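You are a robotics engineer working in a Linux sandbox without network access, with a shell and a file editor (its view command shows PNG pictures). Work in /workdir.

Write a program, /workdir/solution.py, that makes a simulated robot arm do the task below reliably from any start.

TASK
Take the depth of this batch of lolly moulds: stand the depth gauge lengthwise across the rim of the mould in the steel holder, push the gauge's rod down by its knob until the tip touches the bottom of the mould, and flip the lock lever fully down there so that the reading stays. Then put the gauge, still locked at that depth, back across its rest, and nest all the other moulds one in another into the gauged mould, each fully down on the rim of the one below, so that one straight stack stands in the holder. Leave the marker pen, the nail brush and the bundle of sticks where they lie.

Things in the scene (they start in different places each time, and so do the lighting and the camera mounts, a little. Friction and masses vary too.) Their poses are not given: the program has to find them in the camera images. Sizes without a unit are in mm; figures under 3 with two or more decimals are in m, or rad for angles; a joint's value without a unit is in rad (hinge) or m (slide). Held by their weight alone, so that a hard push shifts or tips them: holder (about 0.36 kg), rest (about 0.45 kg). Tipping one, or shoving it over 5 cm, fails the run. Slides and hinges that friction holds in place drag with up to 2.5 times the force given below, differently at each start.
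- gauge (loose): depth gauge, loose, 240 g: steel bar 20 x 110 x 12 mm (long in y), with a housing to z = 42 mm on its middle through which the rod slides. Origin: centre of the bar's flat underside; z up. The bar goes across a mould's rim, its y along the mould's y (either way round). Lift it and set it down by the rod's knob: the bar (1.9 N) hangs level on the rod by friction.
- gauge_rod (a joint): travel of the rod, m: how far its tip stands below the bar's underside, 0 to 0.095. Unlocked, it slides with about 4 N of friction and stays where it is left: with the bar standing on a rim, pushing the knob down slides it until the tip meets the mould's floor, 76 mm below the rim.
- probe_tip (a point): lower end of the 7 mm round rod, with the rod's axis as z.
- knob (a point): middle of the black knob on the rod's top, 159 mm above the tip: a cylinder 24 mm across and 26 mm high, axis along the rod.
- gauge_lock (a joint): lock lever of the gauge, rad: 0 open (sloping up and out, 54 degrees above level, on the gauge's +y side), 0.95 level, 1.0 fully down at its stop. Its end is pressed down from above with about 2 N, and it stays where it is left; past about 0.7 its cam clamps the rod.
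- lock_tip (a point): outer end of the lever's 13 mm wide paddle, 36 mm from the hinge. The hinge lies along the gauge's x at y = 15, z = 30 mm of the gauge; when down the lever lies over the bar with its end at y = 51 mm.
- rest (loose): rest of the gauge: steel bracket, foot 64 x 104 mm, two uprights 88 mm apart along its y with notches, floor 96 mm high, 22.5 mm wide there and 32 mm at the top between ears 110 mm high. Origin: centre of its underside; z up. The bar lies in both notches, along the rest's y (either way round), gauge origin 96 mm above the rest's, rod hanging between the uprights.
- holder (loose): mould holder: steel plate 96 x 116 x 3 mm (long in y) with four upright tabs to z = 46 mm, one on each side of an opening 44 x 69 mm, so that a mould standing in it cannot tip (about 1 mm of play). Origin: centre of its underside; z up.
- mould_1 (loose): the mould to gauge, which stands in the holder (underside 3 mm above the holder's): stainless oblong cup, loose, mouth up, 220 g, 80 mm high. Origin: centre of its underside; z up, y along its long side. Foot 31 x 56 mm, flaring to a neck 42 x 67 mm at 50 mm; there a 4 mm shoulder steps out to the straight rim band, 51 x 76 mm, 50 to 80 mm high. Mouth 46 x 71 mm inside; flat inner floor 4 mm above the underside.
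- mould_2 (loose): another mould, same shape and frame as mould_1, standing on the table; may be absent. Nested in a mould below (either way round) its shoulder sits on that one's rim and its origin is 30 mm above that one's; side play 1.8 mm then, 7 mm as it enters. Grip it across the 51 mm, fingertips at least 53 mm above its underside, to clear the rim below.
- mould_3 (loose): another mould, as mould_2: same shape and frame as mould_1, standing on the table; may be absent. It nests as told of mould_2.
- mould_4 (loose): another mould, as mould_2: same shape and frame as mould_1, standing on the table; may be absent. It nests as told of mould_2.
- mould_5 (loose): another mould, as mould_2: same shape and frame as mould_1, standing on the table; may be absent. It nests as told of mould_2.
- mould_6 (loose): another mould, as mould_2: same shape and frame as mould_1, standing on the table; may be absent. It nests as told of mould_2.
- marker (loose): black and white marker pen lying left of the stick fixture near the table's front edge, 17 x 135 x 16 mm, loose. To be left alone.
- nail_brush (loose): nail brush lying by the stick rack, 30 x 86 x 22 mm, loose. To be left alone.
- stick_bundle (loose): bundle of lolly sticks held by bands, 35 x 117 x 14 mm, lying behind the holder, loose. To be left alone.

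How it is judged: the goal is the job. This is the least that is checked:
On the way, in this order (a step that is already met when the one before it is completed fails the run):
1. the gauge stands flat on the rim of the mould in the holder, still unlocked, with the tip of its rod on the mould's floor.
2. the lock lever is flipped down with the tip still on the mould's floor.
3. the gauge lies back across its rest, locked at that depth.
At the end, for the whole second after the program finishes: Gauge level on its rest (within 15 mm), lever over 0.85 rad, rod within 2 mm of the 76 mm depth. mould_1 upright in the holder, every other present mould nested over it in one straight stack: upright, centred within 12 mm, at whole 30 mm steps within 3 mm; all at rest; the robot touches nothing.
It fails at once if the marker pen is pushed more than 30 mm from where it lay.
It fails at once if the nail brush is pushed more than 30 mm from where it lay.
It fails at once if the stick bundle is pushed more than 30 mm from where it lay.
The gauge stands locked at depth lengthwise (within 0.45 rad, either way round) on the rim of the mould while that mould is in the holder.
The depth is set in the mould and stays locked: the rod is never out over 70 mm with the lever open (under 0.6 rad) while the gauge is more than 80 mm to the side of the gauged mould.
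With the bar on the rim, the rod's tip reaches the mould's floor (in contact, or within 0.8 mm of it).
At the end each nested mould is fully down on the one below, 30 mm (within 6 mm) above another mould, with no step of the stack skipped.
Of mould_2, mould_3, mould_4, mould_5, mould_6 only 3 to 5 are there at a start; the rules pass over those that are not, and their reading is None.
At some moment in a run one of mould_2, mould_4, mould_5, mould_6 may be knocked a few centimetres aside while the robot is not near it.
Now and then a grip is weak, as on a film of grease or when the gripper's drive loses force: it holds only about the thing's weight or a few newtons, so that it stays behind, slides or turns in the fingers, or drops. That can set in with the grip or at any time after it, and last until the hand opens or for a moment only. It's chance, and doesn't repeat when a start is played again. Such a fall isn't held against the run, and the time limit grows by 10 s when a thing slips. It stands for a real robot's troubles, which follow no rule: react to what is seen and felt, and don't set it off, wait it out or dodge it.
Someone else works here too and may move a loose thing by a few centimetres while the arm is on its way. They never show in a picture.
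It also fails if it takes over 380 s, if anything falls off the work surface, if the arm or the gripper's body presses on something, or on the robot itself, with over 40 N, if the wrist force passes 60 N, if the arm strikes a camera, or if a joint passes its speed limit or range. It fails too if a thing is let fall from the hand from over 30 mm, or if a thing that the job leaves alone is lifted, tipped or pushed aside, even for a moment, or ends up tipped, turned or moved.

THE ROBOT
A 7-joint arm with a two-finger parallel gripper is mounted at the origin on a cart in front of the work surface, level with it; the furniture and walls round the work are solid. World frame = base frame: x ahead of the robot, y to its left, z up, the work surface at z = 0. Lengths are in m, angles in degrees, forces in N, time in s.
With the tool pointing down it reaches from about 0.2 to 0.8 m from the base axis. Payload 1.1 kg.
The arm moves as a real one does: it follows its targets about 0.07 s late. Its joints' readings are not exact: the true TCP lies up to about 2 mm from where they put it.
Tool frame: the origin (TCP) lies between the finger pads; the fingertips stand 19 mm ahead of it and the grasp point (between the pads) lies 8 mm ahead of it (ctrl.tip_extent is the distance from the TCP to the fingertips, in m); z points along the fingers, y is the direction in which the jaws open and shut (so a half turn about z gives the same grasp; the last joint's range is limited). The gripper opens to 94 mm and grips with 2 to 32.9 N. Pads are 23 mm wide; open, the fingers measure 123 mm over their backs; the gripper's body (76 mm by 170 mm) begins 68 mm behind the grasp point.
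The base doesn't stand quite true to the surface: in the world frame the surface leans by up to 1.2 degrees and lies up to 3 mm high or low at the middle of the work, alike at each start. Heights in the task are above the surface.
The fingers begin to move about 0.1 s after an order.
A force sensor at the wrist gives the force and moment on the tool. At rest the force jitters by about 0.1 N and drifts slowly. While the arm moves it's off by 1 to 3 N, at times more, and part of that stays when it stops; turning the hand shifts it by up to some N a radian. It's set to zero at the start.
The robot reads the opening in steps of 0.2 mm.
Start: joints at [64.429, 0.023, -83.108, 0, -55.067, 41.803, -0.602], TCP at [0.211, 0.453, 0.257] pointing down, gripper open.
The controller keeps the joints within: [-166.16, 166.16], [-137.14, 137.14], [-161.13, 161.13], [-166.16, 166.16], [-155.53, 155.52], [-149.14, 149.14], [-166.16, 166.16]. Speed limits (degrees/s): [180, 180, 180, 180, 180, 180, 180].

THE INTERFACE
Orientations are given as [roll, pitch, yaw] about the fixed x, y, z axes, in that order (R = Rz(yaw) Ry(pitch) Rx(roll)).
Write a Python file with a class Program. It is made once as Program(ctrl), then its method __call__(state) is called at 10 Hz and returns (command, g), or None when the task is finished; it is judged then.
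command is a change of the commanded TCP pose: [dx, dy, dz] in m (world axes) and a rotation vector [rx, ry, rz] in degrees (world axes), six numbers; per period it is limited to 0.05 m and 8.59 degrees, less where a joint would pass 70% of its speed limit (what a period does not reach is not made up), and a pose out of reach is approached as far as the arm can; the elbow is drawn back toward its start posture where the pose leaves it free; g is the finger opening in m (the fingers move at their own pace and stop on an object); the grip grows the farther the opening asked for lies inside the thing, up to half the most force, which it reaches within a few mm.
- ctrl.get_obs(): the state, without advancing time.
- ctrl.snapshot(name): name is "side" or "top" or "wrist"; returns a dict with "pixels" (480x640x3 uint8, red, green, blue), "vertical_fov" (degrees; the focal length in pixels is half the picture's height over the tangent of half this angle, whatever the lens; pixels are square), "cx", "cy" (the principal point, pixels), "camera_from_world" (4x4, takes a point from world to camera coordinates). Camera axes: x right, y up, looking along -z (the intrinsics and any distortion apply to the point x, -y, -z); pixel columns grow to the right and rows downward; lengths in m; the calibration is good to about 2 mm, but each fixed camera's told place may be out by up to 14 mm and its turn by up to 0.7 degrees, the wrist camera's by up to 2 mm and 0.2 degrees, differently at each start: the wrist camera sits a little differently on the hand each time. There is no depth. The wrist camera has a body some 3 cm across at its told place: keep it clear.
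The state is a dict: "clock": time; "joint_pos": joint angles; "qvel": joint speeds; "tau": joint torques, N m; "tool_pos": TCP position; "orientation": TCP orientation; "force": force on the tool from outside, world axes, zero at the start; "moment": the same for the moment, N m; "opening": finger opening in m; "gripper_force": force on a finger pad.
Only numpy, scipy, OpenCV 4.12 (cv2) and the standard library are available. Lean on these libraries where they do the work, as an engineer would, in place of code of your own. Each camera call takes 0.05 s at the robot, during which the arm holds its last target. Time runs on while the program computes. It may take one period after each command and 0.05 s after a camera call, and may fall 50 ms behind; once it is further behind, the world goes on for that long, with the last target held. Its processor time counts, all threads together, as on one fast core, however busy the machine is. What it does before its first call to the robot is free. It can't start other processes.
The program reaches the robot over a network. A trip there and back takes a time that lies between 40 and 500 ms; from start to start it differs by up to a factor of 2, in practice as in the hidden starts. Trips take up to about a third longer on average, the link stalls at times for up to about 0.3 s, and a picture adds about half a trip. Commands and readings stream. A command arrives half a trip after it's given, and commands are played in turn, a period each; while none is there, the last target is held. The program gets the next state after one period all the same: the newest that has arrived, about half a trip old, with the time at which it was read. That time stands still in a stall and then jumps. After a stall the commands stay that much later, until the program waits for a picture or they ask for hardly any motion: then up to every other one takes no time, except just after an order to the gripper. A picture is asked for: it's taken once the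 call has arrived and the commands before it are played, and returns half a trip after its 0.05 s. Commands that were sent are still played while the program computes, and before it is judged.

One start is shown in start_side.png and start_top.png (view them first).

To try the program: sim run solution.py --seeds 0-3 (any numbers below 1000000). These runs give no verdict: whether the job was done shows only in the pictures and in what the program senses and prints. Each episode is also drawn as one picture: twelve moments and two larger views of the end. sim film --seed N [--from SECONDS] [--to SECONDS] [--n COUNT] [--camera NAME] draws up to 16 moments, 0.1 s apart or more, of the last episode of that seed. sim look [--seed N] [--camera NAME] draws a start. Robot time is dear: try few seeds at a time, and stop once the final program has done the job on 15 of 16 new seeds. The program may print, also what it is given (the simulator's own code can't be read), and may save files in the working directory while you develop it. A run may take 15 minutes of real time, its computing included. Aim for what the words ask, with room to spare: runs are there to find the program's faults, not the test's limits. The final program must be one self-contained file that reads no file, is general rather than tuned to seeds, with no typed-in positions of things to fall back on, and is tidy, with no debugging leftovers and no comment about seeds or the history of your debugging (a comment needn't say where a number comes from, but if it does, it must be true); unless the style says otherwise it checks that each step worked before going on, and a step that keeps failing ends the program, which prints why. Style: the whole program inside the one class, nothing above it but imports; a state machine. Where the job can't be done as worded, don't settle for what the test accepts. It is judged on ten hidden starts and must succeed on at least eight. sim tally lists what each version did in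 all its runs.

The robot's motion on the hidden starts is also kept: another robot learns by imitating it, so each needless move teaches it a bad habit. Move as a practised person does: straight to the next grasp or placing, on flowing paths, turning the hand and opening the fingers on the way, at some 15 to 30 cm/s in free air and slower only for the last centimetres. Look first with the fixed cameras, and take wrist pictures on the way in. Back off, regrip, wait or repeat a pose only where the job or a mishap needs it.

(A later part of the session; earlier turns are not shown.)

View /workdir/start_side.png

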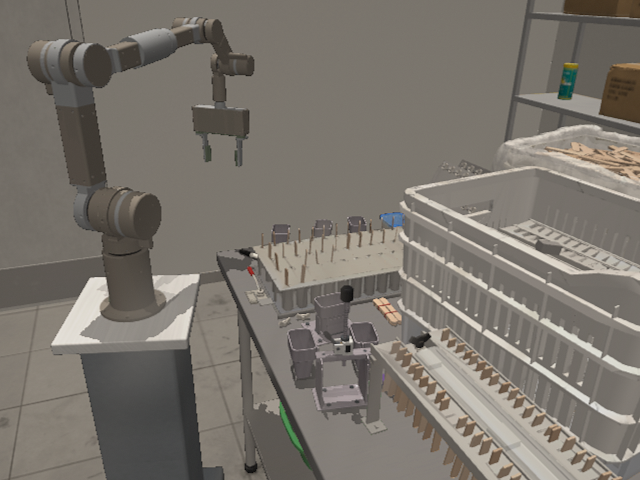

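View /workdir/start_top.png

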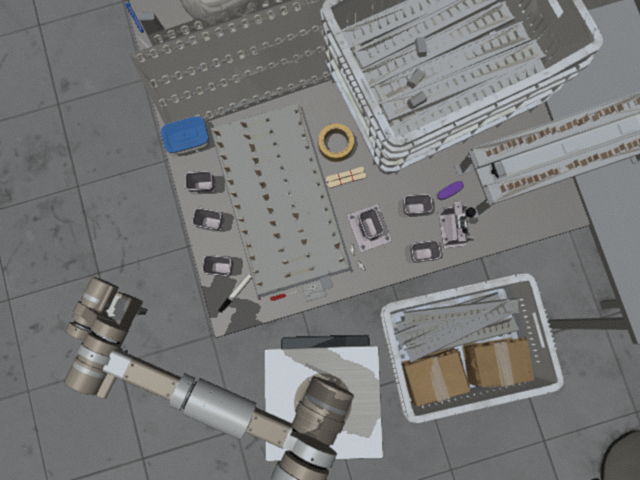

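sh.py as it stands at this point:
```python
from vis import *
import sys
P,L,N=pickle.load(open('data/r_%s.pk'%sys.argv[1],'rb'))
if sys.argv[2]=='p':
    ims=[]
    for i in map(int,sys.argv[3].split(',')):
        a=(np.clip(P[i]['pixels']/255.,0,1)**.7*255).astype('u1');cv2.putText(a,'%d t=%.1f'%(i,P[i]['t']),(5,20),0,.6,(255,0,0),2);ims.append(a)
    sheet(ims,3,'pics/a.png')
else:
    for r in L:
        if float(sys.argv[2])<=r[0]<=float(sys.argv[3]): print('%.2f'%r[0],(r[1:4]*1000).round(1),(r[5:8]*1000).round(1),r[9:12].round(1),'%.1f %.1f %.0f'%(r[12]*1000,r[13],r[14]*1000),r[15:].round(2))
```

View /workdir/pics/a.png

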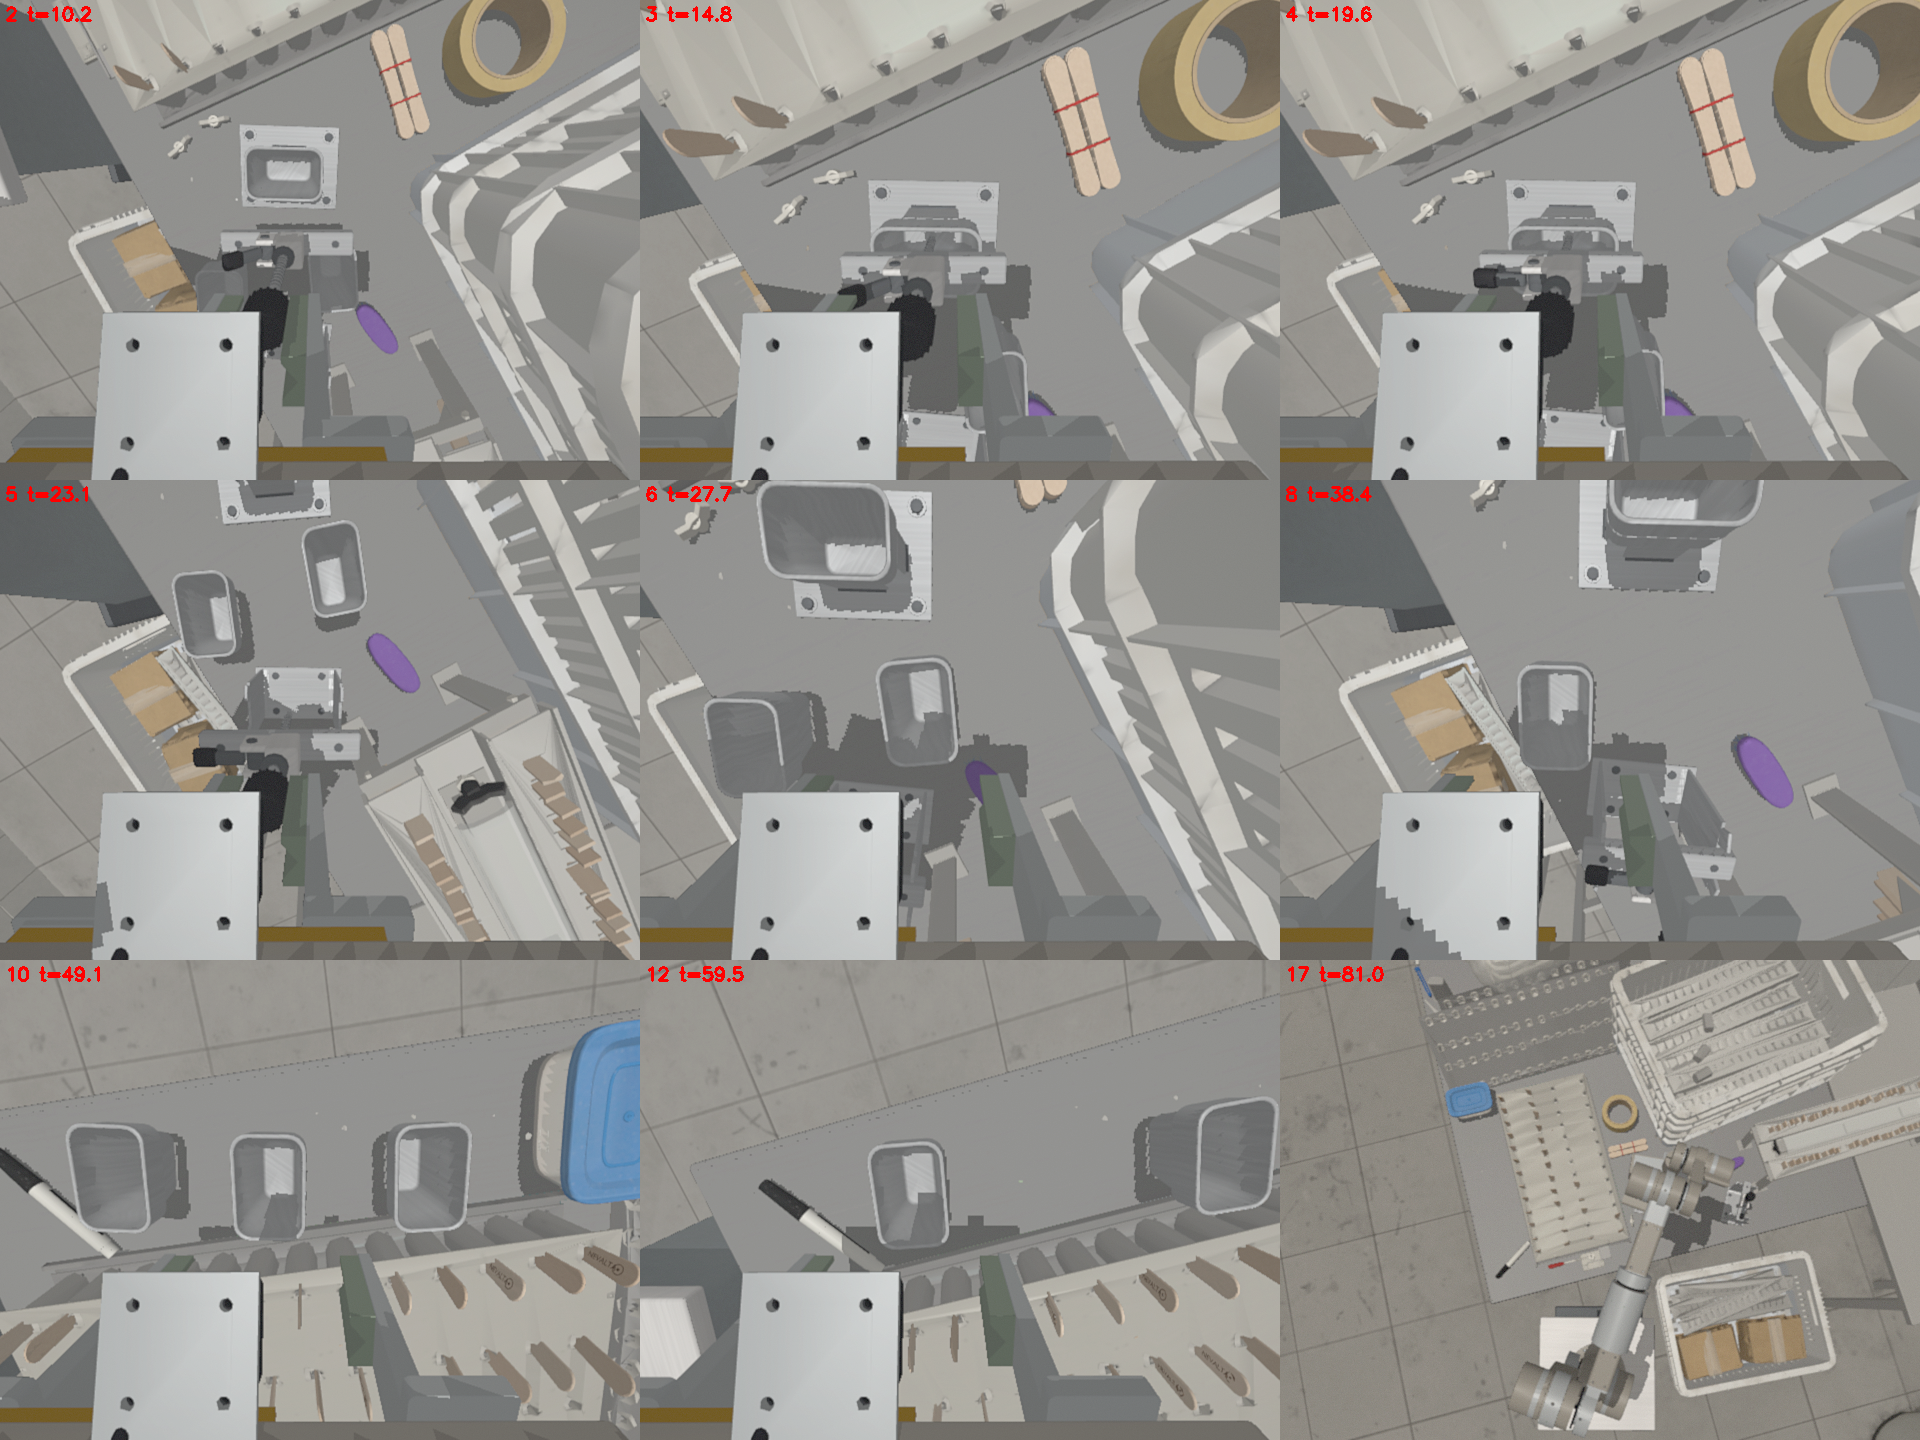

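```bash
cd /workdir; python3 sh.py 1688 p 7,9,11,13,15,16; python3 sh.py 1688 50 57.5
```

View /workdir/pics/a.png

```text
50.02 [510.8 295.7 107.2] [510.8 295.3  75.2] [ 0.6  0.7 -0.2] 72.1 0.0 72 [ 0.02  0.03 -0.01]
50.12 [510.6 295.9  94.9] [510.8 295.3  74. ] [-0.2  0.7 -0.2] 72.1 0.0 72 [-0.01  0.03  0.  ]
50.22 [510.5 295.9  85.3] [510.8 295.3  74. ] [-1.   0.7 -0.4] 72.1 0.0 39 [-0.01  0.02 -0.01]
50.33 [510.5 295.9  78.4] [510.8 295.3  74. ] [-0.9  0.2 -0.5] 72.1 0.0 39 [-0.    0.02  0.01]
50.42 [510.6 295.9  75.6] [510.8 295.3  74. ] [-0.7  0.3 -0.7] 72.1 0.0 39 [0.01 0.01 0.  ]
50.52 [511.  295.7  74.8] [510.8 295.3  74. ] [-0.9  0.2 -0.5] 72.1 0.0 39 [0.   0.03 0.01]
50.62 [511.  295.7  74.8] [510.8 295.3  74. ] [-0.8  0.4 -0.1] 62.4 0.0 39 [0.   0.03 0.  ]
50.71 [511.1 295.8  74.8] [510.8 295.3  74. ] [-0.8  0.3 -0.5] 50.9 16.4 39 [-0.02  0.04 -0.01]
50.73 [511.1 295.7  74.8] [510.8 295.3  74. ] [-0.8  0.1 -0.1] 50.9 16.4 39 [-0.02  0.04  0.01]
50.92 [511.1 295.8  74.8] [510.8 295.3  74. ] [-0.7 -0.  -0.2] 50.9 16.4 39 [-0.01  0.03  0.01]
51.02 [511.1 295.8  74.8] [510.8 295.3  77.3] [-0.7  0.1 -0.2] 50.9 16.4 39 [-0.01  0.04 -0.  ]
51.12 [511.1 295.8  74.8] [510.8 295.3  87.3] [-0.8  0.1 -0.1] 50.9 16.4 39 [-0.02  0.04 -0.  ]
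51.23 [511.1 295.8  74.8] [510.8 295.3 104. ] [-1.2 -0.1  0.2] 50.9 16.4 39 [-0.06  0.17  0.02]
51.32 [511.1 295.8  74.8] [510.8 295.3 124. ] [-0.6 -0.2 -0.1] 50.9 16.4 39 [-0.06  0.07 -0.02]
51.42 [511.1 295.8  74.8] [510.8 295.3 144. ] [-0.5  0.  -0.3] 50.9 16.4 39 [-0.03 -0.02 -0.01]
51.52 [507.7 293.9  76.5] [510.8 295.3 164. ] [-0.   0.4 -3.4] 50.9 16.4 39 [0.   0.01 0.01]
51.62 [506.4 293.1  90.4] [510.8 295.3 184. ] [-0.9  0.4 -4. ] 50.9 16.4 39 [-0.02  0.07 -0.  ]
51.73 [509.5 294.8 116.3] [510.8 292.1 201.7] [-1.8 -0.3 -1.4] 50.9 16.4 39 [-0.   -0.01 -0.01]
51.83 [511.1 295.7 140. ] [510.7 281.5 214. ] [-0.1 -0.6 -1.9] 50.9 16.4 39 [ 0.    0.02 -0.  ]
51.92 [511.2 295.7 159.3] [510.7 262.4 220.2] [-1.8  0.3 -3. ] 50.9 16.4 39 [-0.02  0.04 -0.  ]
52.02 [511.  295.6 179.3] [510.6 238.  222.6] [-0.5 -0.7 -1.7] 50.9 16.4 39 [-0.03  0.03  0.  ]
52.12 [510.3 295.  199.4] [510.5 212.6 224.2] [-1.8  2.  -1.6] 50.9 16.4 39 [0.11 0.09 0.01]
52.22 [510.1 288.3 212.2] [510.4 187.2 225.8] [-0.8  2.  -1.4] 50.9 16.4 39 [0.07 0.04 0.01]
52.32 [512.1 273.3 223.8] [510.4 161.7 227.3] [-1.4 -0.2 -0.8] 50.9 16.4 39 [ 0.07 -0.    0.  ]
52.42 [512.3 248.4 229.5] [510.3 136.3 228.9] [-0.4 -1.2 -0. ] 50.9 16.4 39 [0.01 0.03 0.  ]
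52.51 [512.  226.9 230.7] [510.2 110.8 230.5] [-0.9 -1.3 -2.6] 50.9 16.4 39 [-0.    0.03  0.  ]
52.62 [512.  196.7 232.3] [510.1  85.4 232.1] [ 0.5 -0.2 -1.3] 50.9 16.4 39 [-0.01  0.03  0.  ]
52.73 [512.1 171.  233.9] [510.   60.  233.7] [-0.1  2.  -2.8] 50.9 16.4 39 [0.   0.03 0.01]
52.83 [512.2 145.4 235.5] [510.   34.5 235.3] [ 1.2 -0.9 -3.1] 50.9 16.4 39 [-0.    0.02  0.01]
52.92 [512.3 121.8 237. ] [509.9   9.1 236.9] [-0.  -1.9 -1.2] 50.9 16.4 39 [0.   0.01 0.  ]
53.02 [512.3  94.1 238.7] [509.8 -16.3 238.5] [ 0.4 -0.6 -2.8] 50.9 16.4 39 [-0.    0.03  0.  ]
53.12 [512.4  68.4 240.3] [509.7 -41.8 240.1] [ 0.1  0.7 -1.8] 50.9 16.4 39 [-0.01  0.01  0.  ]
53.22 [512.4  44.9 241.8] [509.6 -64.  241.4] [ 2.9 -1.5 -1.7] 50.9 16.4 39 [-0. -0.  0.]
53.32 [512.7  19.2 243.3] [509.6 -78.7 242.4] [-0.3 -0.2 -1.5] 50.9 16.4 39 [-0.05 -0.01  0.01]
53.42 [512.6  -6.  243.9] [509.6 -84.9 242.8] [ 0.5  0.3 -0.4] 50.9 16.4 39 [ 0.   -0.01  0.01]
53.52 [510.6 -33.5 244. ] [509.6 -85.9 242.8] [ 0.5 -2.9 -3.3] 50.9 16.4 39 [-0.06  0.02  0.01]
53.62 [509.1 -84.8 245.2] [509.1 -88.3 242.8] [ 1.4 -0.9 -2. ] 50.9 16.4 39 [-0.13  0.01 -0.01]
54.14 [509.4 -84.9 244.5] [507.5 -95.7 242.8] [ 1.1 -1.3 -1.9] 50.9 16.4 39 [-0.03 -0.02  0.02]
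54.23 [509.5 -85.1 244.1] [ 505.  -107.9  242.8] [ 1.1 -1.1 -1.7] 50.9 16.4 39 [-0.03 -0.02  0.01]
54.34 [509.5 -85.8 243.9] [ 502.  -122.6  242.8] [ 0.8 -0.5 -2.1] 50.9 16.4 39 [ 0.01 -0.01  0.01]
54.44 [509.  -89.4 243.9] [ 499.  -137.2  242.8] [ 1.5  0.4 -2.4] 50.9 16.4 39 [ 0.05 -0.03  0.02]
54.53 [507.7 -96.6 244. ] [ 496.5 -149.3  241.4] [ 1.1  0.5 -2.3] 50.9 16.4 39 [ 0.04 -0.02  0.01]
54.64 [ 504.9 -110.2  244. ] [ 495.  -156.5  237.3] [ 0.5 -1.2 -2.5] 50.9 16.5 39 [-0.01 -0.02  0.  ]
54.73 [ 501.9 -124.1  243.9] [ 494.5 -158.9  230.6] [-0.3 -0.4 -2. ] 50.9 16.4 39 [-0.03 -0.01  0.01]
54.83 [ 498.3 -138.9  242.6] [ 494.5 -158.9  222.6] [ 0.9 -1.4 -2.7] 50.9 16.4 39 [-0.05  0.    0.01]
54.94 [ 495.5 -151.4  241. ] [ 494.5 -158.9  214.6] [ 0.6 -1.8 -3.1] 50.9 16.5 39 [-0.08  0.02 -0.  ]
55.04 [ 495.9 -158.4  239.7] [ 494.5 -158.9  206.6] [-0.5 -1.5 -2.1] 50.9 16.4 39 [-0.08 -0.01  0.02]
55.13 [ 497.3 -160.2  234.9] [ 494.5 -158.9  198.7] [ 1.4 -2.1 -2.2] 50.9 16.4 39 [-0.07 -0.04  0.01]
55.24 [ 495.8 -159.6  224.2] [ 494.5 -158.9  191.3] [ 0.  -1.4 -2.1] 50.9 16.4 39 [-0.03  0.02  0.01]
55.34 [ 495.  -159.4  214.6] [ 494.5 -158.9  185. ] [ 1.3 -2.1 -1.8] 50.9 16.4 39 [-0.01 -0.01  0.01]
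55.43 [ 494.7 -159.4  206.8] [ 494.5 -158.9  179.6] [ 1.2 -1.1 -2.2] 50.9 16.4 39 [-0.02 -0.01  0.01]
55.54 [ 494.5 -159.4  198.1] [ 494.5 -158.9  174.8] [ 0.3 -1.3 -2.6] 50.9 16.4 39 [-0.04 -0.01  0.01]
55.64 [ 494.4 -159.4  190.7] [ 494.5 -158.9  171.3] [ 0.5 -1.6 -2.4] 50.9 16.4 39 [-0.04 -0.01  0.01]
55.73 [ 494.4 -159.4  185.4] [ 494.5 -158.9  169.4] [ 1.3 -1.5 -2.6] 50.9 16.4 39 [-0.04 -0.01 -0.  ]
55.84 [ 494.4 -159.4  179.3] [ 494.5 -158.9  168.8] [ 0.6 -0.3 -2. ] 50.9 16.4 39 [-0.02  0.    0.01]
55.93 [ 494.4 -159.4  175.1] [ 494.5 -158.9  168.2] [ 0.7 -1.2 -2.7] 50.9 16.4 39 [-0.03 -0.    0.  ]
56.03 [ 494.3 -159.5  171.8] [ 494.5 -158.9  167.6] [ 0.9 -1.5  4.4] 50.9 16.5 39 [-0.28  0.28  0.02]
56.14 [ 494.5 -159.6  171.7] [ 494.5 -158.9  167.6] [-2.1 -1.8  7.1] 50.9 16.5 39 [-0.3  0.7  0. ]
56.23 [ 494.6 -159.6  171.7] [ 494.5 -158.9  167.6] [-2.5 -1.7  7.3] 50.9 16.5 39 [-0.25  0.77 -0.  ]
56.33 [ 494.6 -159.7  171.7] [ 494.5 -158.9  167.6] [-2.8 -1.3 11.3] 50.9 16.5 39 [-0.2   0.85  0.01]
56.44 [ 494.7 -159.7  171.7] [ 494.5 -158.9  167.6] [-3.  -0.9 11.9] 50.9 16.5 39 [-0.14  0.89  0.02]
56.54 [ 494.7 -159.7  171.7] [ 494.5 -158.9  167.6] [-2.9 -1.2 11.8] 50.9 16.5 72 [-0.14  0.88  0.02]
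56.63 [ 494.7 -159.7  171.7] [ 494.5 -158.9  167.6] [-3.  -1.1 11.8] 50.9 16.5 72 [-0.14  0.88  0.01]
56.74 [ 494.8 -159.7  171.7] [ 494.5 -158.9  167.6] [-3.  -1.2 11.9] 50.9 16.5 72 [-0.14  0.89  0.01]
56.84 [ 494.7 -159.7  171.7] [ 494.5 -158.9  170.1] [-3.  -1.1 11.9] 50.9 16.5 72 [-0.15  0.88  0.01]
56.93 [ 495.8 -160.   170.1] [ 494.5 -158.9  177.6] [ 1.3 -0.8 -0.6] 59.2 0.0 72 [-0.02 -0.04  0.02]
57.03 [ 494.9 -159.7  168.6] [ 494.5 -158.9  190.1] [ 0.1 -0.7  0.2] 70.3 0.0 72 [-0.02 -0.    0.02]
57.14 [ 494.8 -159.6  168.4] [ 493.6 -154.6  202.6] [ 0.8 -1.   0.1] 71.9 0.0 72 [-0.04 -0.02  0.01]
57.23 [ 494.3 -158.7  168.4] [ 491.  -141.4  210.2] [ 0.7 -0.8 -0.2] 72.1 0.0 72 [-0.02 -0.02  0.02]
57.33 [ 492.7 -157.8  172.5] [ 486.7 -119.5  212.8] [ 1.  -1.6 -0.7] 72.1 0.0 72 [-0.02 -0.01  0.  ]
57.43 [ 493.3 -157.3  185.8] [481.6 -93.1 212.2] [ 1.8 -1.5 -0.1] 72.1 0.0 72 [-0.06 -0.04  0.01]
```

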